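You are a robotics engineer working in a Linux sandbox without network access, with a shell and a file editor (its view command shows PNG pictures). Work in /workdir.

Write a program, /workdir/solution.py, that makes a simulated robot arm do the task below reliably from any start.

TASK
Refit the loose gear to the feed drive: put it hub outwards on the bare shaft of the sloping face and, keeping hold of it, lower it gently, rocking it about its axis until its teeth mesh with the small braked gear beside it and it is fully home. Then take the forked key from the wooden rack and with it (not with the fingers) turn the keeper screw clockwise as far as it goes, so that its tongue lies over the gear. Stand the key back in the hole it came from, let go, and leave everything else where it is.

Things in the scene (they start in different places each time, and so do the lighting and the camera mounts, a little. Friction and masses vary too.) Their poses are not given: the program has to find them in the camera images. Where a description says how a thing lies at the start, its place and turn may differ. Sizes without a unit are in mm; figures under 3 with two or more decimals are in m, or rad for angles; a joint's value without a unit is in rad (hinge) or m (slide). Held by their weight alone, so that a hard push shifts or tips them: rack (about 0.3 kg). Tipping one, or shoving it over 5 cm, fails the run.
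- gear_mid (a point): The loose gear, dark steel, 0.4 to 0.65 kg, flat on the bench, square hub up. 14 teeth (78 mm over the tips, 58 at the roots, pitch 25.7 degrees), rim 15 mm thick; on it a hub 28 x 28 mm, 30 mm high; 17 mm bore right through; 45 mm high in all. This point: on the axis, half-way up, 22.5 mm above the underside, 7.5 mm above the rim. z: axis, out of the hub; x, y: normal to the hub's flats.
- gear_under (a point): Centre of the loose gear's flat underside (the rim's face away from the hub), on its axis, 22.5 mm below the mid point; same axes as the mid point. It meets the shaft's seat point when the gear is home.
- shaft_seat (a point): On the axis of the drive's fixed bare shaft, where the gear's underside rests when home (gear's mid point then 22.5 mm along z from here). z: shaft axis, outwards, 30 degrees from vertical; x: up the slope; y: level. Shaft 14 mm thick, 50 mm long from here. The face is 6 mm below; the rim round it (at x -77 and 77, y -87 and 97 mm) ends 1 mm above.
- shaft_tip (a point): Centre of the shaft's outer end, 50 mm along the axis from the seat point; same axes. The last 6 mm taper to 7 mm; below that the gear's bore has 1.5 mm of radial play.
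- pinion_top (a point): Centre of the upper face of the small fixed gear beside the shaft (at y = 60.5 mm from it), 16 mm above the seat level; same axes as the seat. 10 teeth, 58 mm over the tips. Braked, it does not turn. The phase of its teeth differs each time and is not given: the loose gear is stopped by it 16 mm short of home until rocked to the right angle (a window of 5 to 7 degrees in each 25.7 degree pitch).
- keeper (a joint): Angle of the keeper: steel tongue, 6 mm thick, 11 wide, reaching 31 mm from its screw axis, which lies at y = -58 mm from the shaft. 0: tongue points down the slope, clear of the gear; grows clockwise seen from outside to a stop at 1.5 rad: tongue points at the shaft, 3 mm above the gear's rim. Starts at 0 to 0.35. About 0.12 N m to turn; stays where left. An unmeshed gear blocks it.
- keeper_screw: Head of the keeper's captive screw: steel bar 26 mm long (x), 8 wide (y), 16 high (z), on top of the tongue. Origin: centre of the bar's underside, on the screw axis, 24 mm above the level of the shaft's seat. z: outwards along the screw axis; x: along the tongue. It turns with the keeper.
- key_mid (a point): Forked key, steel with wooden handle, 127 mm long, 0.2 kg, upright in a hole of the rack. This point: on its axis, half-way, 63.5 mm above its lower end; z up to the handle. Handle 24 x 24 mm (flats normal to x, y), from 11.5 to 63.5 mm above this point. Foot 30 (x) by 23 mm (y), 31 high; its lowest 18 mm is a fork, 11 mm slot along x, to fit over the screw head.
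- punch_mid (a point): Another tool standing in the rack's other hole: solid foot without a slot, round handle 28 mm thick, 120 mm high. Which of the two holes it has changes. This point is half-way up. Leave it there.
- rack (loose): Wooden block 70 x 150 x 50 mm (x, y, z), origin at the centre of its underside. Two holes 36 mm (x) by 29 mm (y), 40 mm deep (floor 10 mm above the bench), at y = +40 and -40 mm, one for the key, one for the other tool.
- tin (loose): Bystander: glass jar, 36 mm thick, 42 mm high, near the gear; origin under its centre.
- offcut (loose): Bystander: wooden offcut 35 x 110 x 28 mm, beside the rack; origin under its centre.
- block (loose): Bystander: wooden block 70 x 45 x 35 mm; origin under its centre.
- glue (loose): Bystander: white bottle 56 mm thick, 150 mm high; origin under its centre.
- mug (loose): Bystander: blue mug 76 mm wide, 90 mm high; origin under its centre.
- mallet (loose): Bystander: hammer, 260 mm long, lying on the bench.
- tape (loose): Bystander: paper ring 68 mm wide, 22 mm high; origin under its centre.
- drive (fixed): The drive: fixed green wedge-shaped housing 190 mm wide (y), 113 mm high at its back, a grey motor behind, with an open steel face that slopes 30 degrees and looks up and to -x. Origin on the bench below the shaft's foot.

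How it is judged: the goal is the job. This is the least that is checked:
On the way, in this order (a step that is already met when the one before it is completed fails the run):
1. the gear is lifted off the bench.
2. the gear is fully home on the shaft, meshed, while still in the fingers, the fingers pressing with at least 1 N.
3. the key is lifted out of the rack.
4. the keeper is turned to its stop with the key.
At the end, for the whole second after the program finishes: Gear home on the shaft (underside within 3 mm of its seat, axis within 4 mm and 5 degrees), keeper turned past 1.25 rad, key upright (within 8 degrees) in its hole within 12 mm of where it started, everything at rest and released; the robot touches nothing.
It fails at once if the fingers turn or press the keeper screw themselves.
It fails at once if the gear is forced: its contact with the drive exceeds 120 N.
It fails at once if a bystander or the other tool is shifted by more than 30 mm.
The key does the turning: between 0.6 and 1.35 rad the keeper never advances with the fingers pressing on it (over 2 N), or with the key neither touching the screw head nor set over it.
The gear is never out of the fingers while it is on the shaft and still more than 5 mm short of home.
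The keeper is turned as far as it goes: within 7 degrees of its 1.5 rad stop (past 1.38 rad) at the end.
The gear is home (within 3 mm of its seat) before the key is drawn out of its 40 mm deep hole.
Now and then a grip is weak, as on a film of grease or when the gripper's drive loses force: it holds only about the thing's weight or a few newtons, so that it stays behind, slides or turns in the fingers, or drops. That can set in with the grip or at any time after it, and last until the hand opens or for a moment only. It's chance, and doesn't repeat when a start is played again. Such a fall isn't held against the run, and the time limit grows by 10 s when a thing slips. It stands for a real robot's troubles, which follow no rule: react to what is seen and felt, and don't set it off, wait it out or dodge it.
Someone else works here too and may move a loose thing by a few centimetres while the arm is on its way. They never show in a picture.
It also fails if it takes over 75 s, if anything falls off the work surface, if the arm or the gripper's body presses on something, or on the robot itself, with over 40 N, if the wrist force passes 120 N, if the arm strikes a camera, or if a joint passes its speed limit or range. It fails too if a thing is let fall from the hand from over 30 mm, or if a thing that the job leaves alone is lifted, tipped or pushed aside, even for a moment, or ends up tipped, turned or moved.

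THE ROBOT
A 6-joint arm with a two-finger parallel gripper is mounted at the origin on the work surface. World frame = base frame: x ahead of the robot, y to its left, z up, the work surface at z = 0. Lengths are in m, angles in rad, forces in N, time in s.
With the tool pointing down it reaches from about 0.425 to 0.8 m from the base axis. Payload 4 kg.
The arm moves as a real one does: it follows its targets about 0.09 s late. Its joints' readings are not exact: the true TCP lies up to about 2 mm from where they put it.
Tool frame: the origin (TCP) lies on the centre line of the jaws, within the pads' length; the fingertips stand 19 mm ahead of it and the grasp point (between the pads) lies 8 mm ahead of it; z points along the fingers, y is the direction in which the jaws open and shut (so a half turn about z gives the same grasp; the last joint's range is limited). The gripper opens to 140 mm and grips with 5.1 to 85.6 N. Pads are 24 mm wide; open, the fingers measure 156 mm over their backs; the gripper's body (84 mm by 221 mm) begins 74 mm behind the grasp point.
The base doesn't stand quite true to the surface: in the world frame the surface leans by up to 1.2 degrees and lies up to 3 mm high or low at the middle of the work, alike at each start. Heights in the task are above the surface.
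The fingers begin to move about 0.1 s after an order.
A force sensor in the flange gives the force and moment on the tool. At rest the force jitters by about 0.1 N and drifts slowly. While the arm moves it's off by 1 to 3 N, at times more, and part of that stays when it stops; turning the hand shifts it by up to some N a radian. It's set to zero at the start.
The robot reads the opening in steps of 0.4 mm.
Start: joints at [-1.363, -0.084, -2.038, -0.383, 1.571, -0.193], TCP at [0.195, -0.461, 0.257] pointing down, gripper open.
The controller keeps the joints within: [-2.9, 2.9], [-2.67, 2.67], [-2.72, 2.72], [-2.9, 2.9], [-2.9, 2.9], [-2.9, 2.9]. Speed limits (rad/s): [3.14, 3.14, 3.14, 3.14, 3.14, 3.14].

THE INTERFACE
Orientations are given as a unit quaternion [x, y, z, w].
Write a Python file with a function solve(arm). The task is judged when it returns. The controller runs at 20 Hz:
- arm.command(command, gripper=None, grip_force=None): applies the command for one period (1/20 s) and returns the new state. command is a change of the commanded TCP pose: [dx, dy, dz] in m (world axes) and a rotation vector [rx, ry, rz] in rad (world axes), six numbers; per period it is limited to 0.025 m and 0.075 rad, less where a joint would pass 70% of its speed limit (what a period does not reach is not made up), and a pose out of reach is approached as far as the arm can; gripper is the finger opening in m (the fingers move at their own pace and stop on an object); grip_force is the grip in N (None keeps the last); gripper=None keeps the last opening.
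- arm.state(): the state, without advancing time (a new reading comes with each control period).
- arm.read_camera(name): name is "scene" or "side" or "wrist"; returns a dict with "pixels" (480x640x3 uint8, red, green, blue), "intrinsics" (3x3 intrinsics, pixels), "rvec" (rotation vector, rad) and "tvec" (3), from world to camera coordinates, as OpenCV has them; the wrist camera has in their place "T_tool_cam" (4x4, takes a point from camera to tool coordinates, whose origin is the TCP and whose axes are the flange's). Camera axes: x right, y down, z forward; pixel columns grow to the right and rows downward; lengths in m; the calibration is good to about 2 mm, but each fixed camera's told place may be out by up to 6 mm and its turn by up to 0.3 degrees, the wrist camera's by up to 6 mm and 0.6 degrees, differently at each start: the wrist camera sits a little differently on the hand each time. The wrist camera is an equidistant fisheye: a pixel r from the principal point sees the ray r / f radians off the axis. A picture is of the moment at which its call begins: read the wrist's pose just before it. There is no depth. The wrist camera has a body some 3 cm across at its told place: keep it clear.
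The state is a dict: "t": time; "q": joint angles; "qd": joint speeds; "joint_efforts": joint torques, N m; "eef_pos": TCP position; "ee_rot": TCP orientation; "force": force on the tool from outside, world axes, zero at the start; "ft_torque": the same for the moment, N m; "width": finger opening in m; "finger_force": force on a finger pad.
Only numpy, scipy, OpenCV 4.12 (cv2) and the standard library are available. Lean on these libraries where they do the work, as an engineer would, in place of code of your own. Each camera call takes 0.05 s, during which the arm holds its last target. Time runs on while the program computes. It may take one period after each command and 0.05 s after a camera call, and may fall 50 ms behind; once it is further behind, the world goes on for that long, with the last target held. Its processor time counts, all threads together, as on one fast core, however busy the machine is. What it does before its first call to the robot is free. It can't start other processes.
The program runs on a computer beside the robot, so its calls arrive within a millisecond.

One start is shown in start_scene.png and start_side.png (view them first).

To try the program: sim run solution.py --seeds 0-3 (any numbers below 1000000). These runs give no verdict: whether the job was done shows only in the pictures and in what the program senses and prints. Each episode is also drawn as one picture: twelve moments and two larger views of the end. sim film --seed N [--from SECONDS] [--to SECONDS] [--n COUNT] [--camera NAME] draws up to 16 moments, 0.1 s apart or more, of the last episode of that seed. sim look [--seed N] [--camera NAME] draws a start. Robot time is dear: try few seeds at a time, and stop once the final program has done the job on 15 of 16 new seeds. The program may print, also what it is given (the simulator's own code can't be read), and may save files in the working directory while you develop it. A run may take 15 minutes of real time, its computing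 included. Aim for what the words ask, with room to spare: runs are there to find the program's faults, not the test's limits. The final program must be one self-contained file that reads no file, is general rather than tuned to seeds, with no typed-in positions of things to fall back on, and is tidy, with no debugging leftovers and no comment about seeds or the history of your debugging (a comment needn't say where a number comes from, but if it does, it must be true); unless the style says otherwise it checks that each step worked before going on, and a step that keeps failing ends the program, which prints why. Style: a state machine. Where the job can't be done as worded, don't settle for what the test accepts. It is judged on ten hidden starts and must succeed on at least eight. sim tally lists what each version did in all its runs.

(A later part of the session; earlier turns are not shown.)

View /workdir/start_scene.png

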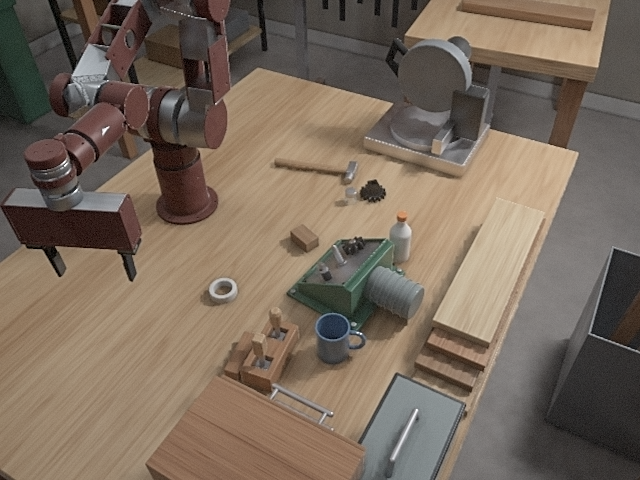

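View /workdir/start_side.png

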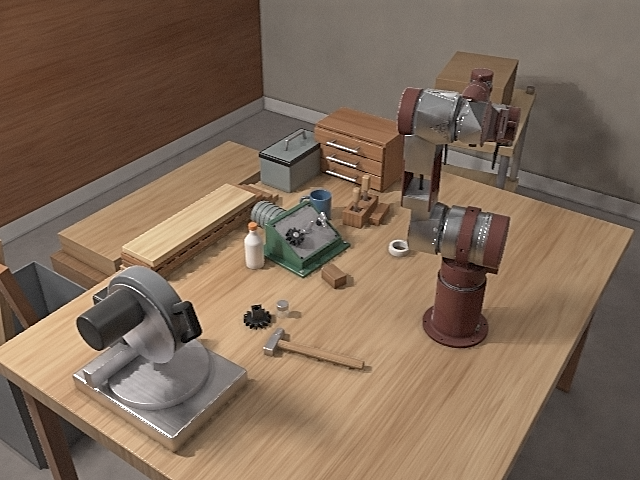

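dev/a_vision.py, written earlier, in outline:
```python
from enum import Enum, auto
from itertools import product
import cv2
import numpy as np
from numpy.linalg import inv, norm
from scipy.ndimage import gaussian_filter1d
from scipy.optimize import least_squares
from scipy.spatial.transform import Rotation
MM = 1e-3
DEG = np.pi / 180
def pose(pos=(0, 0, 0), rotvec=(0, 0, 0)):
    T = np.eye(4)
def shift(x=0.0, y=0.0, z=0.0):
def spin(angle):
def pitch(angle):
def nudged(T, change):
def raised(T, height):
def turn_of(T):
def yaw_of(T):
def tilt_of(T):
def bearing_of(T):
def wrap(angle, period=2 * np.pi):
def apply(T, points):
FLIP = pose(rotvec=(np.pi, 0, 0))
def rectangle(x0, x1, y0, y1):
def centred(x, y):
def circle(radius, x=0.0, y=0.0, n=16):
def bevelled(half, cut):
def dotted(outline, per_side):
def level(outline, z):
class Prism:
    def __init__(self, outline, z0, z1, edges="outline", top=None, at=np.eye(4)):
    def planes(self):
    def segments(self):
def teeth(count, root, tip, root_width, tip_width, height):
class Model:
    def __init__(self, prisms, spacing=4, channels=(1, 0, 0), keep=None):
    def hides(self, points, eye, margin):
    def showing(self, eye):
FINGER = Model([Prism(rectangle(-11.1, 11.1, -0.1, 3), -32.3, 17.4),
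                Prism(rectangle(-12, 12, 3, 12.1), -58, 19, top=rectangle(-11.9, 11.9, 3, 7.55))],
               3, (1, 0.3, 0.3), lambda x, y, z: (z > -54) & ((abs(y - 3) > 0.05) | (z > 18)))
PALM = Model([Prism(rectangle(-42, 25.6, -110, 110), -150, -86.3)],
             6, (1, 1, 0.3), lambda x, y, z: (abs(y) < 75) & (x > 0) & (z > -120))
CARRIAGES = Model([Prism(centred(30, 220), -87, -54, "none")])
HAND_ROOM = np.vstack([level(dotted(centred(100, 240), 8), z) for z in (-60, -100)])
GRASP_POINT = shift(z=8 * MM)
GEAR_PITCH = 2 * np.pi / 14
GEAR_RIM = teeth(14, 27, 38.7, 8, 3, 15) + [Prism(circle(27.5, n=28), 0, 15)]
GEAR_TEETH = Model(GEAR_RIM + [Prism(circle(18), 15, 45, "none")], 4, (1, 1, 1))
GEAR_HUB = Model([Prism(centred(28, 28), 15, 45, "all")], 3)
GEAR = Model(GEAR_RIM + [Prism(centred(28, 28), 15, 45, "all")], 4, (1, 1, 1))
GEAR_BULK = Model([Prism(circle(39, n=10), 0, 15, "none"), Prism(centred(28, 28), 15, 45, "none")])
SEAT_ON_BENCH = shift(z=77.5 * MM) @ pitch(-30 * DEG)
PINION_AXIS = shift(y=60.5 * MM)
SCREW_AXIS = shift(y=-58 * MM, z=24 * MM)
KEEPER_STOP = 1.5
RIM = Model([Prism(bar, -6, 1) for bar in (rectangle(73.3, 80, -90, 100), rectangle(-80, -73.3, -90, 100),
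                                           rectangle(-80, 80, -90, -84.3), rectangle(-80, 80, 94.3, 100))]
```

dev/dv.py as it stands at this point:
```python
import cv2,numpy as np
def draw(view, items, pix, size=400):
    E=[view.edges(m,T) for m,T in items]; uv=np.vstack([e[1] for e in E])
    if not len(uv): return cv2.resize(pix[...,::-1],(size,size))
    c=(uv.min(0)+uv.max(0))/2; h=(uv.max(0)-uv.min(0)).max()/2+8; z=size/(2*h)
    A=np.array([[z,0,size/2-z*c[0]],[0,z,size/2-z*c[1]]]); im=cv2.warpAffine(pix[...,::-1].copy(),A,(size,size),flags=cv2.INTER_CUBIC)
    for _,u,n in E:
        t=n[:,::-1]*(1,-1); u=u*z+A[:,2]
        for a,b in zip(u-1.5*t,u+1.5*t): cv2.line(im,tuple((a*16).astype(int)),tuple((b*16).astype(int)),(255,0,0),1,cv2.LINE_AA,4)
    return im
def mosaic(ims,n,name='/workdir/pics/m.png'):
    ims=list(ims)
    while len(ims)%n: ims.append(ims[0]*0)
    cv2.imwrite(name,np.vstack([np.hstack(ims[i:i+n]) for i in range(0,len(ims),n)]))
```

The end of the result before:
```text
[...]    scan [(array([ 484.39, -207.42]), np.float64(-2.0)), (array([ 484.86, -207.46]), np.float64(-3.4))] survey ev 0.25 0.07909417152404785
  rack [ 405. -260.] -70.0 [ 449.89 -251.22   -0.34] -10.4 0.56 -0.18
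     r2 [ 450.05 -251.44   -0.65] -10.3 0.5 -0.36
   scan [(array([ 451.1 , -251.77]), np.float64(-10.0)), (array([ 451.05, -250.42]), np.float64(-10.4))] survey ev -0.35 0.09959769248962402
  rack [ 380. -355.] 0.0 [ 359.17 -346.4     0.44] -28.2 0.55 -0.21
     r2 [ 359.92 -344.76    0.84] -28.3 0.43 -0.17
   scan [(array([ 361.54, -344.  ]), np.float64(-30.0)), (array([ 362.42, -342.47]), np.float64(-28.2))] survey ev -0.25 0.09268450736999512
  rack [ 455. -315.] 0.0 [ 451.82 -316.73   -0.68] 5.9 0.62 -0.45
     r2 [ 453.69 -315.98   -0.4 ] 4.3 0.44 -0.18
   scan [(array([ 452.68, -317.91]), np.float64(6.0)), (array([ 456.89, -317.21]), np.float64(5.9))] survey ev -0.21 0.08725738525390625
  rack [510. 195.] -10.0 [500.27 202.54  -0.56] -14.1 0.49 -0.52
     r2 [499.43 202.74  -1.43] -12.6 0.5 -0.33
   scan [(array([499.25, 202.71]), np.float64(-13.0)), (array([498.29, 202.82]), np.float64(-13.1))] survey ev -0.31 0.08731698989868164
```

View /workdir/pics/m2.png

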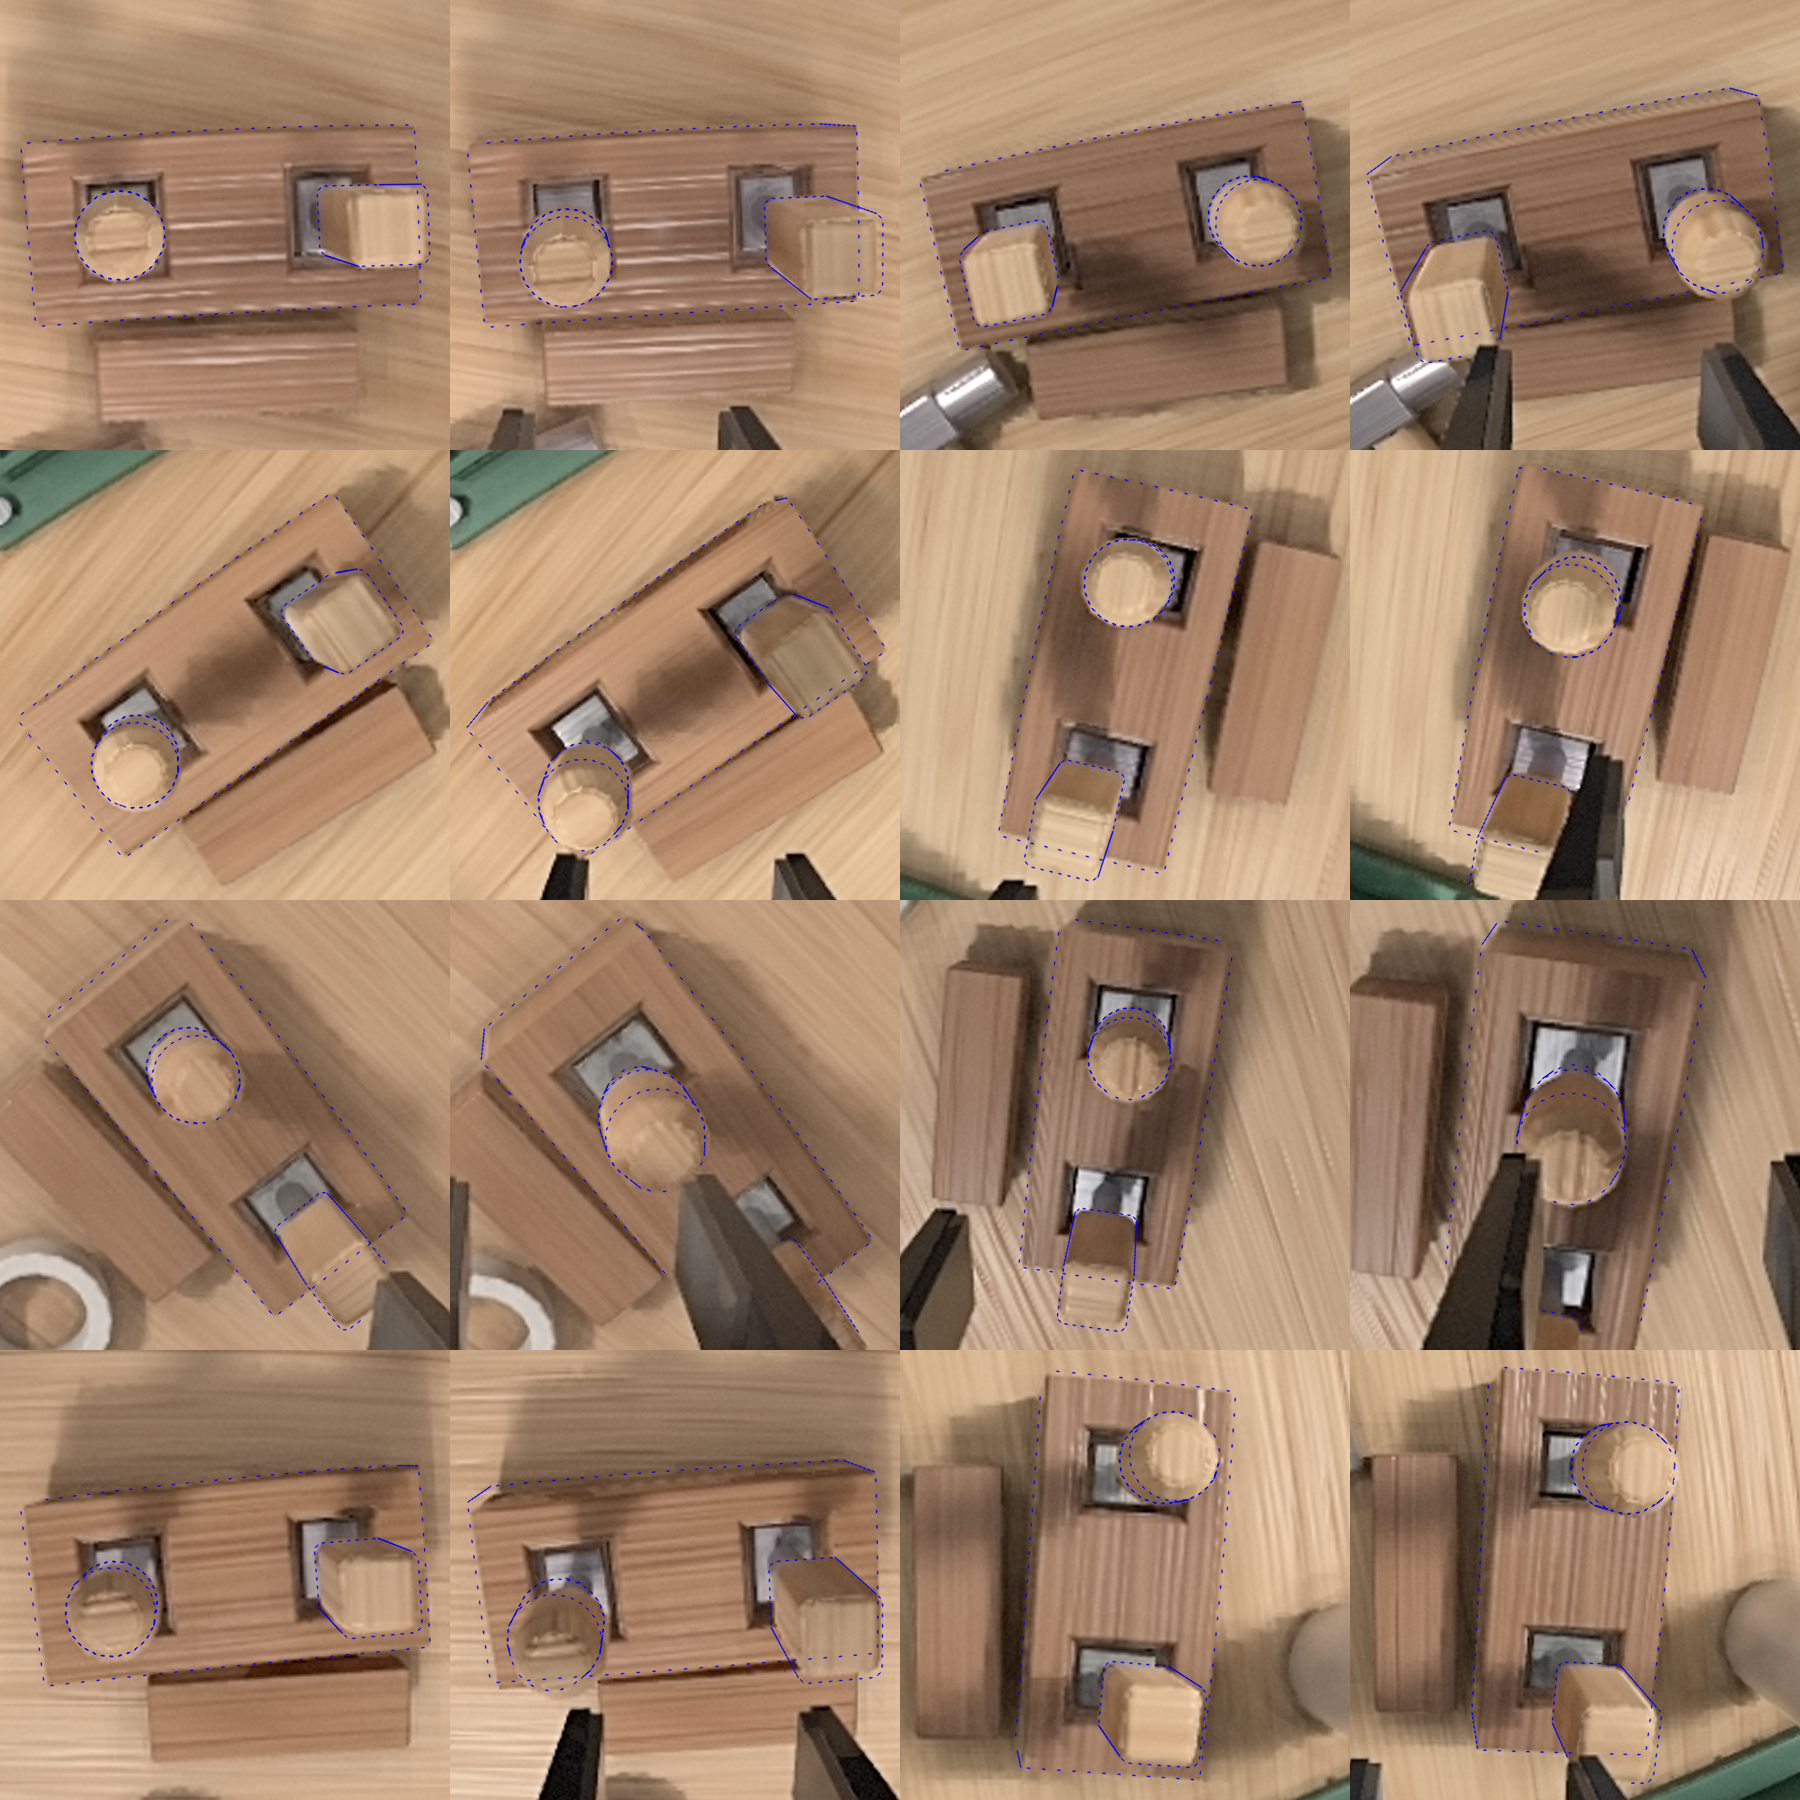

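```bash
cd /workdir; sed -i '/view.r0=rack/d' dev/a_vision.py
cat > dev/b_job.py <<'E'


# ---------------------------------------------------------------- the arm

PERIOD = 0.05
JOINT_LIMITS = np.array([2.9, 2.67, 2.72, 2.9, 2.9, 2.9])


def joints_at(tool):
    """Joint angles for a tool pose, on the branch the arm starts in; None if out of reach."""
    shoulder, upper, fore, offset, wrist_link, hand = 0.3015, 0.3156, 0.3128, 0.0957, 0.227, 0.2415
    wrist = tool[:3, 3] - hand * tool[:3, 2]
    base = np.arctan2(wrist[1], wrist[0]) - np.arcsin(min(1, offset / norm(wrist[:2])))
    ahead, side = spin(base)[:3, :2].T
    link = np.cross(tool[:3, 2], side)
    link /= norm(link)
    joint4 = wrist - wrist_link * link
    out, up = joint4 @ ahead, joint4[2] - shoulder
    cosine = (out ** 2 + up ** 2 - upper ** 2 - fore ** 2) / (2 * upper * fore)
    if abs(cosine) > 1:
        return None
    elbow = np.arccos(cosine)
    lift = np.arctan2(out, up) - np.arctan2(fore * np.sin(elbow), upper + fore * cosine)
    return np.array([base, lift, -elbow, np.arctan2(link @ ahead, link[2]) - lift - elbow,
                     np.arccos(-tool[:3, 2] @ side), np.arctan2(-link @ tool[:3, 1], link @ tool[:3, 0])])


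def strain(tools):
    """How far (rad) the worst of the tool poses is from being comfortably within the arm's range."""
    worst = 0.0
    for tool in tools:
        q = joints_at(tool)
        if q is None:
            return np.pi
        worst = max(worst, np.max(abs(q) - JOINT_LIMITS + (0.1, 0.1, 0.06, 0.1, 0.1, 0.5)), 0.35 + q[2])
    return worst


def path(start, goal, arch):
    """A function from 0..1 to tool poses, swinging round the base and arching up on the way."""
    swing = wrap(bearing_of(goal) - bearing_of(start))
    end = spin(-swing) @ goal
    # The turn about the vertical is kept apart from the tilt, so that it never takes the long way round.
    twist = wrap(yaw_of(goal) - bearing_of(goal)) - wrap(yaw_of(start) - bearing_of(start))
    tilt = turn_of(spin(-twist) @ end @ inv(start))
    straight = norm(goal[:2, 3] - start[:2, 3]) < 0.1

    def at(u):
        T = spin(u * (swing + twist)) @ pose(rotvec=u * tilt) @ start
        if straight:
            T[:3, 3] = (1 - u) * start[:3, 3] + u * goal[:3, 3]
        else:
            T[:3, 3] = apply(spin(u * swing), (1 - u) * start[:3, 3] + u * end[:3, 3])
        T[2, 3] += arch * np.sin(np.pi * u)
        return T

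    return at


class Trouble(Exception):
    """A step did not work; next_state, if given, is where to go on from."""

    def __init__(self, why, next_state=None):
        super().__init__(why)
        self.next_state = next_state


class Dropped(Exception):
    """The fingers have closed on nothing."""


class Robot:
    """The arm, its hand and its cameras."""

    def __init__(self, arm):
        self.arm = arm
        self.state = arm.state()
        self.target = self.tool
        self.opening, self.squeeze = self.width, 40.0
        self.held_width = None
        self.mount = None

    @property
    def tool(self):
        return pose(self.state["eef_pos"], Rotation.from_quat(self.state["ee_rot"]).as_rotvec())

    @property
    def width(self):
        return self.state["width"]

    @property
    def time(self):
        return self.state["t"]

    def step(self, target):
        change = np.r_[target[:3, 3] - self.target[:3, 3], turn_of(target @ inv(self.target))]
        self.state = self.arm.command(change, gripper=self.opening, grip_force=self.squeeze)
        self.target = target
        if self.held_width and self.width < self.held_width - 8 * MM:
            self.held_width = None
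            raise Dropped

    def move(self, goal, speed=0.45, arch=0.0, limit=25.0):
        """Move smoothly to a tool pose; back off if the force changes by more than limit."""
        at = path(self.target, goal, arch)
        samples = [at(u) for u in np.linspace(0, 1, 9)]
        joints = [joints_at(T) for T in samples]
        if any(q is None for q in joints):
            raise Trouble("a pose is out of reach")
        length = max(norm(b[:3, 3] - a[:3, 3]) for a, b in zip(samples, samples[1:])) * 8
        angle = max(norm(turn_of(b @ inv(a))) for a, b in zip(samples, samples[1:])) * 8
        sweep = abs(wrap(np.diff(joints, axis=0))).max() * 8
        duration = max(1.5 * max(length / speed, angle / 1.3, sweep / 1.8), np.sqrt(6 * length / 1.5), 0.15)
        before = self.state["force"]
        trail = [self.target]
        for u in np.linspace(0, 1, int(duration / PERIOD) + 2)[1:]:
            trail.append(at(u * u * (3 - 2 * u)))
            self.step(trail[-1])
            if norm(self.state["force"] - before) > limit:
                for T in trail[-2:-9:-1]:
                    self.step(T)
                raise Trouble("the hand ran into something")

    def hold(self, seconds):
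        for _ in range(round(seconds / PERIOD)):
            self.step(self.target)

    def settle(self):
        """Wait for the arm to stand still, and take any lasting lag as its new target."""
        self.hold(0.2)
        for _ in range(10):
            if abs(self.state["qd"]).max() < 0.015:
                break
            self.step(self.target)
        if norm(self.tool[:3, 3] - self.target[:3, 3]) > 2 * MM:
            self.hold(0.3)
            self.target = self.tool

    def close(self, squeeze):
        """Close the fingers until they stop; returns the width."""
        self.opening, self.squeeze = 0.0, squeeze
        widths = []
        while len(widths) < 6 or abs(widths[-1] - widths[-4]) > 0.3 * MM and len(widths) < 30:
            self.step(self.target)
            widths.append(self.width)
        return self.width

    def open(self, width):
        self.held_width = None
        self.opening = width
        for _ in range(20):
            self.step(self.target)
            if abs(self.width - width) < 3 * MM:
                break

    def fixed_views(self):
        shots = [self.arm.read_camera(name) for name in ("scene", "side")]
        return [View(shot, inv(pose(shot["tvec"], shot["rvec"]))) for shot in shots]

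    def look(self):
        self.settle()
        self.state = self.arm.state()
        return wrist_view(self.arm.read_camera("wrist"), self.tool, self.mount, self.width)


class Feeler:
    """Feeds a held thing along the z axis of frame, giving way to the forces on it.

    grip is the thing's pose in the tool frame. The arm must be at rest and free of contact.
    """

    def __init__(self, robot, frame, grip, height, turn=0.0):
        self.robot, self.frame, self.grip = robot, frame, grip
        self.command, self.turn = np.array([0.0, 0.0, height]), turn
        readings = []
        for _ in range(2):
            robot.step(robot.target)
            readings.append(np.r_[robot.state["force"], robot.state["ft_torque"]])
        self.zero = np.mean(readings, axis=0)
        self.pressed_for = 0.0

    @property
    def force(self):
        return (self.robot.state["force"] - self.zero[:3]) @ self.frame[:3, :3]

    @property
    def torque(self):
        """The moment about the feed axis."""
        return (self.robot.state["ft_torque"] - self.zero[3:]) @ self.frame[:3, 2]

    @property
    def place(self):
        return inv(self.frame) @ self.robot.tool @ self.grip

    @property
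    def height(self):
        return self.place[2, 3]

    def step(self, speed, push, sway=(0.0, 0.0), deadband=3.0):
        """One period of feeding in at speed (out if negative), slowing to a stop at a force of push."""
        force = self.force
        if norm(force) > 60:
            raise Trouble("the force grew too large")
        excess = np.sign(force[:2]) * np.maximum(abs(force[:2]) - deadband, 0)
        self.command[:2] += np.clip(0.04 * MM * excess, -0.5 * MM, 0.5 * MM)
        self.command[:2] = np.clip(self.command[:2], -6 * MM, 6 * MM)
        resistance = np.sign(speed) * force[2]
        self.command[2] -= speed * PERIOD * np.clip(1 - resistance / push, -1, 1)
        self.pressed_for = self.pressed_for + PERIOD if resistance > 0.6 * push else 0.0
        self.robot.step(self.frame @ shift(*self.command + (*sway, 0)) @ spin(self.turn) @ inv(self.grip))


# ---------------------------------------------------------------- the job

CLEAR = 0.17            # carried things and fingertips pass above this height
FINGERS_CLEAR = CLEAR + 0.025
GEAR_HOVER = 80 * MM    # above the seat
KEY_HOVER = 42 * MM     # above the tongue
FORK_PLAY = 0.12        # the key turns this far before it takes the screw head along
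LEANS = np.array([0, 8, -8, 16, -16, 22, 28, 34, 40]) * DEG


def grasp(height, quarter, lean):
    """The tool pose, in a thing's frame, that holds it by a pair of flats at height on its axis."""
    return spin(quarter * np.pi / 2) @ shift(z=height) @ pitch(lean) @ FLIP @ inv(GRASP_POINT)


def gear_grasp(quarter, lean):
    """A grasp of the hub with the fingertips 3 mm above the rim."""
    return grasp((18 + 11 * np.cos(lean) + 12 * np.sin(abs(lean))) * MM, quarter, lean)


def overhead(place, height, yaw):
    """A tool pose, pointing down, whose camera is straight above place."""
    return shift(place[0, 3], place[1, 3], height) @ spin(yaw) @ shift(-0.08, -0.012) @ FLIP


def upright(T, bench):
    """T stood level on the bench, at the same place and yaw."""
    local = inv(bench) @ T
    return bench @ shift(local[0, 3], local[1, 3]) @ spin(yaw_of(local))


class State(Enum):
    SURVEY = auto()
    STUDY_DRIVE = auto()
    FIND_GEAR = auto()
    PICK_GEAR = auto()
    CARRY_GEAR = auto()
    MESH_GEAR = auto()
    RELEASE_GEAR = auto()
    FIND_KEY = auto()
    PICK_KEY = auto()
    CARRY_KEY = auto()
    ENGAGE_KEY = auto()
    TURN_KEEPER = auto()
    WITHDRAW_KEY = auto()
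    RETURN_KEY = auto()
    STAND_KEY = auto()
    DONE = auto()


class Job:
    """The state machine. Each state is the method of the same name and returns the next state."""

    MAX_FAILURES = 4

    def __init__(self, arm):
        self.robot = Robot(arm)
        self.views = []
        self.bench = np.eye(4)
        self.drive = self.seat = self.gear = self.rack = self.hole = self.grip = None
        self.pinion_phase = self.keeper_angle = self.key_flip = self.feeler = None

    def run(self):
        state, failures = State.SURVEY, dict.fromkeys(State, 0)
        while state is not State.DONE:
            print(f"{self.robot.time:5.1f} s  {state.name}")
            try:
                state = getattr(self, state.name.lower())()
            except Dropped:
                print("dropped"); return
            except Trouble as trouble:
                print(f"         {trouble}")
                failures[state] += 1
                if failures[state] >= self.MAX_FAILURES:
                    print(f"Giving up: {state.name} keeps failing: {trouble}")
                    return
                state = trouble.next_state or state
        print(f"{self.robot.time:5.1f} s  done")

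    def rise(self, height=FINGERS_CLEAR):
        if self.robot.target[2, 3] < height - 2 * MM:
            self.robot.move(raised(self.robot.target, height))

    def survey(self):
        robot = self.robot
        shot = robot.arm.read_camera("wrist")
        robot.mount, score = calibrate(shot, robot.width)
        if score < 0.5:
            robot.move(shift(z=0.02) @ spin(0.15) @ robot.target)
            raise Trouble("the wrist camera does not see the fingers well")
        self.views = robot.fixed_views()
        self.drive, = scan(self.views, DRIVE_COLOURS, shift(0.55), (0.2, 0.35), 0.008, np.arange(-50, 51, 10) * DEG)
        robot.move(shift(self.drive[0, 3] - 0.06, self.drive[1, 3] / 2, 0.28) @ FLIP)
        self.views.append(robot.look())
        area = shift(0.5), (0.22, 0.5), 0.005
        self.drive, = scan(self.views, DRIVE_COLOURS, shift(*self.drive[:2, 3]), (0.1, 0.1), 0.005, np.arange(-60, 61, 5) * DEG)
        self.gear, = scan(self.views, GEAR_COLOURS, *area)
        self.rack, = scan(self.views, RACK_COLOURS, *area, np.arange(-90, 90, 12) * DEG)
        return State.STUDY_DRIVE

    def study_drive(self):
        robot = self.robot
        seat = self.drive @ SEAT_ON_BENCH
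        robot.move(min((seat @ pitch(lean) @ shift(-0.04, -0.01, 0.12) @ FLIP for lean in LEANS if lean >= 0),
                       key=lambda tool: strain([tool])))
        view = robot.look()
        self.seat, score = find_drive(view, self.drive)
        if score < 0.35:
            raise Trouble("the drive is not where it seemed to be", State.SURVEY)
        self.seat = fit(DRIVE, self.seat, [view, self.views[-1]], (2, 2, 2, 0.5, 0.5, 1), (2,))
        self.views.append(view)
        self.pinion_phase, s1 = best_angle(PINION, self.seat @ PINION_AXIS, [view], np.arange(36) * DEG)
        self.keeper_angle = self.read_keeper([view], 0.45)
        DBG('drive',view,[(RIM,self.seat),(FITTINGS,self.seat),(PINION,self.seat@PINION_AXIS@spin(self.pinion_phase))],score,self.seat[:3,3]*1e3,(self.seat@inv(SEAT_ON_BENCH))[:2,2]*1e3,self.pinion_phase/DEG,s1,self.keeper_angle)
        return State.FIND_GEAR

    def read_keeper(self, views, largest=KEEPER_STOP + 0.1):
        turn, s = best_angle(KEEPER, self.seat @ SCREW_AXIS, views, -np.arange(-0.06, largest, 0.03))
        DBG('keeper',views[0],[(KEEPER,self.seat@SCREW_AXIS@spin(turn))],-turn,s)
        return -turn

    # ---- the gear

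    def find_gear(self):
        robot = self.robot
        self.rise()
        robot.opening = 0.06
        robot.move(overhead(self.gear, FINGERS_CLEAR, bearing_of(self.gear)) @ shift(0.03))
        view = robot.look()
        gear, score = find_gear(view, upright(self.gear, self.bench), 0.08)
        DBG('gear',view,[(GEAR,gear)],score,gear[:3,3]*1e3)
        if score < 0.22:
            raise Trouble("the gear is not where it seemed to be")
        self.gear = gear
        self.views.append(view)
        return State.PICK_GEAR

    def plan_gear_grasp(self):
        def cost(option):
            quarter, lean = option
            pick = self.gear @ gear_grasp(quarter, lean)
            work = [self.seat @ shift(z=h) @ gear_grasp(0, lean) for h in (0, GEAR_HOVER)]
            hard = strain([pick, raised(pick, FINGERS_CLEAR), *work])
            if hard > 1:
                return np.inf
            return 100 * hard + 10 * crowding(self.views, pick) + 2 * abs(lean) + 0.3 * abs(joints_at(pick)[5])

        best=min(product(range(4), LEANS), key=cost)
        DBG('plan',None,[],best,cost(best),[round(crowding(self.views,self.gear@gear_grasp(k,0)),2) for k in range(4)])
        return gear_grasp(*best)

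    def pick_gear(self):
        robot = self.robot
        hold = self.plan_gear_grasp()
        robot.opening = 0.05
        for height in (45 * MM, 0):
            goal = self.gear @ shift(z=height) @ hold
            if height:
                robot.move(raised(goal, FINGERS_CLEAR - 0.01) if crowding(self.views, goal) or abs(wrap(yaw_of(goal) - yaw_of(robot.target))) > 0.3 else robot.target)
            robot.move(goal, 0.3 if height else 0.12, limit=15)
            view = robot.look()
            gear, _ = snap([GEAR], [self.gear], view, 4)
            gear = fit([GEAR], gear, [view], (3, 3, 2, 0.5, 0.5, 2))
            score = view.agreement([GEAR], gear)[0]
            DBG('gear',view,[(GEAR,gear)],score,gear[:3,3]*1e3)
            if score < 0.22:
                raise Trouble("the gear has been moved", State.FIND_GEAR)
            self.gear = gear
        width = robot.close(60)
        DBG('closed',None,[],width,robot.state['finger_force'])
        if abs(width - 28 * MM) > 2 * MM:
            robot.open(0.05)
            raise Trouble("the fingers are not flat on the hub", State.FIND_GEAR)
        robot.held_width = width
        self.grip = inv(robot.tool) @ self.gear
        robot.move(shift(z=15 * MM) @ robot.target)
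        self.measure_held(GEAR, robot.look())
        return State.CARRY_GEAR

    def measure_held(self, model, view):
        """Update the pose of the held thing in the hand; returns how far it has slipped (m)."""
        tool = self.robot.tool
        # Fit in a frame at the grasp point: only there is the slack along the tool's axes.
        T = fit([model], tool @ self.grip, [view], (2, 2, 2, 1, 1, 1))
        d=inv(self.grip)@inv(tool)@T
        self.grip = inv(tool) @ T
        DBG('held',view,[(model,T)],view.agreement([model],T)[0],d[:3,3]*1e3,turn_of(d)/DEG,'grip',self.grip[:3,3]*1e3,turn_of(self.grip@FLIP)/DEG)

    def measure_seat(self, view, hidden):
        view.blockers += hidden
        old=self.seat
        seat, _ = snap(DRIVE, [self.seat], view, 3)
        self.seat = fit(DRIVE, seat, [view], (2, 2, 2, 0.15, 0.15, 0.5))
        d=inv(old)@self.seat
        DBG('seat',view,[(m,self.seat) for m in DRIVE],view.agreement(DRIVE,self.seat)[0],d[:3,3]*1e3,turn_of(d)/DEG)

    def gear_home(self):
        """The meshed gear's pose that has the hand's camera side most nearly up the slope."""
        in_mesh = -wrap(self.pinion_phase + np.pi / 2, 2 * np.pi / 10) * 10 / 14
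        natural = -yaw_of(inv(self.grip))
        return self.seat @ spin(natural + wrap(in_mesh - natural, GEAR_PITCH))

    def carry_gear(self):
        robot = self.robot
        self.rise(CLEAR + 0.04)
        robot.move(self.gear_home() @ shift(z=GEAR_HOVER) @ inv(self.grip), arch=0.025)
        view = robot.look()
        self.measure_held(GEAR, view)
        self.measure_seat(view, [(GEAR_BULK, robot.tool @ self.grip)])
        return State.MESH_GEAR

    def mesh_gear(self):
        robot = self.robot
        home = self.gear_home()
        robot.move(home @ shift(z=55 * MM) @ inv(self.grip))
        robot.settle()
        feeler = self.feeler = Feeler(robot, home, self.grip, 55 * MM)
        deadline = robot.time + 12
        while feeler.height > 22 * MM:
            feeler.step(0.02 if feeler.height > 42 * MM else 0.03, 10)
            if feeler.pressed_for > 1.0:
                raise Trouble("the gear does not go onto the shaft", State.CARRY_GEAR)
        # Rock about the angle at which the teeth should mesh, more widely while they stand on each other.
        amplitude, phase = 2 * DEG, 0.0
        while feeler.height > 11 * MM:
            if feeler.pressed_for:
                amplitude = min(amplitude + 0.2 * DEG, 0.6 * GEAR_PITCH)
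            phase += min(0.55, 0.9 * DEG / amplitude)
            feeler.turn = amplitude * np.sin(phase)
            feeler.step(0.012, 8)
            if robot.time > deadline:
                raise Trouble("the teeth do not mesh", State.CARRY_GEAR)
        feeler.turn = yaw_of(feeler.place)
        while feeler.pressed_for < 0.3:
            feeler.turn += np.clip(0.01 * feeler.torque, -0.005, 0.005)
            feeler.step(0.02 if feeler.height > 5 * MM else 0.008, 8)
            if feeler.height < -8 * MM:
                break
        DBG('home',None,[],feeler.place[:3,3]*1e3,feeler.command*1e3,feeler.force,yaw_of(feeler.place)/DEG)
        return State.RELEASE_GEAR

    def release_gear(self):
        robot = self.robot
        self.gear = robot.tool @ self.grip
        robot.open(0.045)
        robot.move(shift(*self.seat[:3, 2] * 0.06) @ robot.target)
        view = robot.look()
        self.measure_seat(view, [(GEAR_BULK, self.seat)])
        view.blockers.pop()
        self.gear = fit([GEAR], self.gear, [view], (2, 2, 3, 0.5, 0.5, 3))
        DBG('gearhome',view,[(GEAR,self.gear)],view.agreement([GEAR],self.gear)[0],(inv(self.seat)@self.gear)[:3,3]*1e3)
        view.blockers.append((GEAR_BULK, self.seat))
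        self.read_keeper([view], 0.45)
        return State.FIND_KEY

    # ---- the key

    def find_key(self):
        robot = self.robot
        self.rise(0.21)
        robot.opening = 0.08
        yaw = bearing_of(self.rack)
        for _ in range(3):
            robot.move(overhead(self.rack, 0.23, yaw))
            view = robot.look()
            rack, score = find_rack(view, upright(self.rack, self.bench), 0.08, np.arange(-90, 90, 6) * DEG)
            off_centre = norm(rack[:2, 3] - self.rack[:2, 3])
            evidence = key_evidence(view, rack)
            DBG('rack',view,[(RACK,rack),(RACK_MOUTHS,rack)],score,rack[:3,3]*1e3,yaw_of(rack)/DEG,off_centre,evidence)
            self.rack = rack
            self.views.append(view)
            if score > 0.35 and abs(evidence) > 0.12 and off_centre < 0.035:
                self.hole = RACK_HOLES[0 if evidence > 0 else 1]
                return State.PICK_KEY
        raise Trouble("cannot make out the key in the rack")

    def key_on_screw(self, angle, height=0.0):
        return self.seat @ SCREW_AXIS @ shift(z=height) @ spin(self.key_flip - angle)

    def plan_key_grasp(self, key):
        def cost(option):
            quarter, lean, self.key_flip = option
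            hold = grasp(97 * MM, quarter, lean)
            work = [self.key_on_screw(angle, h) @ hold
                    for angle in (self.keeper_angle, 0.9, KEEPER_STOP + 0.2) for h in (0, KEY_HOVER)]
            hard = strain([key @ hold, shift(z=CLEAR) @ key @ hold, *work])
            if hard > 1:
                return np.inf
            return (100 * hard + 10 * crowding(self.views, key @ hold) + 2 * abs(lean) + 0.8 * (quarter % 2)
                    + 0.3 * (abs(joints_at(key @ hold)[5]) + abs(joints_at(work[2])[5])))

        best = min(product(range(4), LEANS, (0, np.pi)), key=cost)
        DBG('plan',None,[],best,cost(best),[round(crowding(self.views,key@grasp(.097,k,0)),2) for k in range(4)])
        quarter, lean, self.key_flip = best
        return grasp(97 * MM, quarter, lean)

    def pick_key(self):
        robot = self.robot
        key = self.rack @ self.hole
        hold = self.plan_key_grasp(key)
        robot.opening = 0.046
        for height in (60 * MM, 0):
            robot.move(key @ shift(z=height) @ hold, 0.3 if height else 0.15, limit=15)
            view = robot.look()
            view.blockers.append((RACK_WALLS, self.rack))
            key, _ = snap([KEY], [key], view, 4)
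            key = fit([KEY], key, [view], (2, 2, 0.7, 0.3, 0.3, 1))
            score = view.agreement([KEY], key)[0]
            DBG('key',view,[(KEY,key)],score,(inv(self.rack@self.hole)@key)[:3,3]*1e3)
        width = robot.close(50)
        DBG('closed',None,[],width,robot.state['finger_force'])
        if abs(width - 24 * MM) > 2 * MM:
            robot.open(0.046)
            raise Trouble("the fingers are not flat on the key's handle", State.FIND_KEY)
        robot.held_width = width
        self.grip = inv(robot.tool) @ key
        robot.move(key @ shift(z=55 * MM) @ inv(self.grip), 0.15)
        self.measure_held(KEY, robot.look())
        return State.CARRY_KEY

    def carry_key(self):
        robot = self.robot
        self.rise(CLEAR + 0.1)
        robot.move(self.key_on_screw(self.keeper_angle, KEY_HOVER) @ inv(self.grip), arch=0.03)
        view = robot.look()
        self.measure_held(KEY, view)
        self.measure_seat(view, [(GEAR_BULK, self.seat), (KEY, robot.tool @ self.grip)])
        return State.ENGAGE_KEY

    def engage_key(self):
        robot = self.robot
        robot.move(self.key_on_screw(self.keeper_angle, 21 * MM) @ inv(self.grip))
        robot.settle()
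        feeler = self.feeler = Feeler(robot, self.key_on_screw(0), self.grip, 21 * MM, -self.keeper_angle)
        while feeler.pressed_for < 0.15 and feeler.height > -5 * MM:
            feeler.step(0.015 if not 5 * MM < feeler.height < 14 * MM else 0.025, 6)
        DBG('engaged',None,[],feeler.place[:3,3]*1e3,feeler.command*1e3,feeler.force)
        if feeler.height > 5 * MM:
            robot.move(self.key_on_screw(self.keeper_angle, KEY_HOVER) @ inv(self.grip))
            raise Trouble("the fork does not go over the screw head", State.CARRY_KEY)
        feeler.command[2] = feeler.height + 2 * MM
        return State.TURN_KEEPER

    def turn_keeper(self):
        feeler, rate = self.feeler, 0.0
        stop = KEEPER_STOP + FORK_PLAY
        baseline = feeler.torque
        while -feeler.turn < stop + 0.12:
            near_stop = -feeler.turn > stop - 0.22
            rate = max(rate - 0.2, 0.3) if near_stop else min(rate + 0.15, 0.8)
            feeler.turn -= rate * PERIOD
            feeler.step(0, 1, deadband=7)
            if not near_stop:
                baseline += 0.2 * (feeler.torque - baseline)
            if feeler.torque - baseline > 0.4:
                break
        DBG('turned',None,[],-feeler.turn,-yaw_of(feeler.place),feeler.torque,baseline,feeler.force,feeler.command*1e3)
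        return State.WITHDRAW_KEY

    def withdraw_key(self):
        robot, feeler = self.robot, self.feeler
        for feeler.turn in np.linspace(feeler.turn, yaw_of(feeler.place) + 0.08, 5):
            feeler.step(0, 1, deadband=7)
        while feeler.command[2] < 20 * MM:
            feeler.step(-0.04, 20, deadband=7)
        robot.move(shift(*self.seat[:3, 2] * (KEY_HOVER - 20 * MM)) @ robot.target)
        view = robot.look()
        self.measure_held(KEY, view)
        self.measure_seat(view, [(GEAR_BULK, self.seat), (KEY, robot.tool @ self.grip)])
        self.read_keeper([view])
        return State.RETURN_KEY

    def return_key(self):
        robot = self.robot
        self.rise(0.24)
        robot.move(raised(self.rack @ self.hole, CLEAR - 0.01) @ inv(self.grip), arch=0.03)
        view = robot.look()
        self.measure_held(KEY, view)
        view.blockers.append((KEY, robot.tool @ self.grip))
        rack, score = find_rack(view, self.rack, 0.06, np.arange(-24, 25, 6) * DEG)
        d=inv(self.rack)@rack
        DBG('rack',view,[(RACK,rack),(RACK_MOUTHS,rack)],score,d[:3,3]*1e3,yaw_of(d)/DEG)
        return State.STAND_KEY

    def stand_key(self):
        robot = self.robot
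        hole = self.rack @ self.hole
        robot.move(hole @ shift(z=47 * MM) @ inv(self.grip), 0.3, limit=12)
        robot.settle()
        feeler = Feeler(robot, hole, self.grip, 47 * MM)
        while feeler.pressed_for < 0.1 and feeler.height > -10 * MM:
            feeler.step(0.04 if 8 * MM < feeler.height < 35 * MM else 0.015, 5, deadband=1.5)
        DBG('stood',None,[],feeler.place[:3,3]*1e3,feeler.command*1e3,feeler.force)
        robot.open(0.046)
        robot.move(shift(z=0.08) @ robot.target, 0.3)
        view = robot.look()
        view.blockers.append((RACK_WALLS, self.rack))
        key, _ = snap([KEY], [hole], view, 6)
        key = fit([KEY], key, [view], (2, 2, 2, 1, 1, 2))
        DBG('key',view,[(KEY,key)],view.agreement([KEY], key)[0],(inv(hole)@key)[:3,3]*1e3)
        return State.DONE


def solve(arm):
    Job(arm).run()
E
cat > dev/tail.py <<'E'

import pickle,os,sys,traceback
sys.path.insert(0,'/workdir/dev')
np.set_printoptions(precision=2,suppress=True,linewidth=200,legacy='1.25')
_D=[]
def DBG(tag,view,items,*a):
    print('        #',tag,*[round(float(x),3) if isinstance(x,(float,np.floating)) else x for x in a])
    if view is not None: _D.append((tag,len(_R.shots)-1,view.camera.copy(),list(view.blockers),[(m,T.copy()) for m,T in items]))
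class _Rec:
    def __init__(s,arm): s.arm=arm;s.log=[];s.shots=[]
    def state(s): return s.arm.state()
    def command(s,c,gripper=None,grip_force=None):
        if 'HOOK' in globals(): gripper,grip_force=HOOK(s,gripper,grip_force)
        st=s.arm.command(c,gripper=gripper,grip_force=grip_force); s.log.append((st,s.job.robot.target,gripper)); return st
    def read_camera(s,n):
        st=s.arm.state(); c=s.arm.read_camera(n); s.shots.append((n,st,c)); return c
def solve(arm):
    global _R
    _R=_Rec(arm);job=_R.job=Job(_R)
    try: job.run()
    except Exception: traceback.print_exc(file=sys.stdout)
    names={id(v):k for k,v in globals().items() if isinstance(v,Model)}
    nm=lambda l:[(names.get(id(m)),T) for m,T in l]
    key='%04d'%int(abs(_R.shots[1][2]['tvec'][2])*1e6%1e4) if len(_R.shots)>1 else 'x'
    pickle.dump(dict(log=_R.log,shots=_R.shots,dbg=[(t,i,c,nm(b),nm(it)) for t,i,c,b,it in _D],seat=job.seat,mount=job.robot.mount,rack=job.rack),open('/workdir/data/r_%s.pkl'%key,'wb'));print('rec',key)
E
cat > dev/show.py <<'E'
import sys,pickle; sys.path.insert(0,'/workdir/dev')
import a_vision as A; from dv import *
o=[]
tags=sys.argv[2].split(',') if len(sys.argv)>2 else None
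for key in sys.argv[1].split(','):
  d=pickle.load(open('/workdir/data/r_%s.pkl'%key,'rb'))
  for t,i,cam,b,it in d['dbg']:
    if tags and t not in tags: continue
    n,s,c=d['shots'][i];g=lambda l:[(getattr(A,m),T) for m,T in l if m]
    im=draw(A.View(c,cam,g(b)),g(it),c['pixels'],360);cv2.putText(im,'%s %s %.1f'%(key,t,s['t']),(3,14),0,.5,(0,255,255));o.append(im)
mosaic(o,5)
E
cat > dev/go.sh <<'E'
cd /workdir; cat dev/a_vision.py dev/b_job.py dev/tail.py $2 > dev/run.py; sim run dev/run.py --seeds $1
E
time bash dev/go.sh 1
```

```text
seed 1: ran (38.58 s, 0.62 s of it while the program computed)
  peaks (forces smoothed over 0.04 s; joint_speed as a share of its limit): {'wrist_N': 9.95, 'joint_speed': 0.56}
  printed:
      0.0 s  SURVEY
      2.6 s  STUDY_DRIVE
            # keeper 0.36 0.458
            # drive 0.553 [563.58 -86.94  78.07] [ 6.24 -1.53] 30.0 0.36 0.36
      4.2 s  FIND_GEAR
            # gear 0.4 [ 382.29 -383.01   -1.8 ]
      6.3 s  PICK_GEAR
            # plan (2, 0.0) 0.082 [0.0, 0.09, 0.0, 0.09]
            # gear 0.496 [ 383.21 -382.28   -2.8 ]
            # gear 0.513 [ 383.29 -382.09   -3.08]
            # closed 0.028 60.0
            # held 0.449 [ 0.22  0.   -0.87] [-0.1   0.29 -0.02] grip [-0.46 -0.06 38.44] [  -0.63    0.22 -179.96]
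      9.4 s  CARRY_GEAR
            # held 0.401 [-0.16 -0.01  0.56] [ 0.   -0.35  0.04] grip [-0.3  -0.07 37.87] [  0.07  -0.22 179.99]
            # seat 0.629 [-0.15  0.47 -0.41] [-0.04 -0.05 -0.06]
     11.8 s  MESH_GEAR
            # home [-1.5   0.67 -0.31] [ 0.    0.   -0.91] [ 1.96 -0.65  8.95] 0.589
     16.0 s  RELEASE_GEAR
            # seat 0.619 [0.1  0.09 0.01] [-0.03 -0.06  0.03]
            # gearhome 0.17 [-0.95 -0.72 -2.36]
            # keeper 0.27 0.288
     17.0 s  FIND_KEY
            # rack 0.607 [488.5  190.32  -0.45] -0.574 0.002 0.272
     18.8 s  PICK_KEY
            # plan (0, 0.13962634015954636, 0) 0.384 [0.03, 0.06, 0.03, 0.06]
            # key 0.488 [-1.06  0.44  0.29]
            # key 0.563 [-1.06  1.08 -0.11]
            # closed 0.024 49.803
            # held 0.526 [ 0.33 -0.54 -0.84] [-0.54 -0.92 -0.56] grip [ 13.63   0.15 105.61] [-0.59  9.    0.55]
     22.1 s  CARRY_KEY
            # held 0.419 [ 0.51 -0.08 -0.18] [ 0.46 -0.24  0.09] grip [ 14.16   0.24 105.71] [-0.13  9.24  0.42]
            # seat 0.629 [-0.05 -0.02 -0.45] [-0.01 -0.01  0.02]
     24.4 s  ENGAGE_KEY
            # engaged [ 1.59 -1.76  0.43] [ 0.    0.   -0.01] [-1.91  1.25 12.  ]
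     26.5 s  TURN_KEEPER
            # turned 1.752 1.728 0.669 0.19 [-7.25 -3.48 -1.75] [-0.01  0.    2.43]
     29.0 s  WITHDRAW_KEY
            # held 0.554 [-0.73  0.14 -0.93] [-0.15 -0.13 -0.6 ] grip [ 13.6    0.1  106.75] [-0.23  9.37  1.03]
            # seat 0.575 [-0.75 -0.2  -0.17] [-0.   -0.01  0.04]
            # keeper 1.59 0.195
     30.2 s  RETURN_KEY
            # held 0.519 [-0.39 -0.21 -0.2 ] [0.07 0.15 0.22] grip [ 13.24   0.31 107.  ] [-0.18  9.22  0.8 ]
            # rack 0.259 [ 9.15 -0.61  0.3 ] 0.948
     32.5 s  STAND_KEY
            # stood [ 1.18  0.46 -1.98] [-0.    0.   -3.01] [-0.64 -0.11  4.66]
            # key 0.564 [ 1.87  0.61 -2.08]
     37.2 s  done
    rec 2834
seed 1 drawn, picture: /workdir/pics/film_12_1.png
1 run

real	1m0.042s
user	0m0.065s
sys	0m0.007s
```

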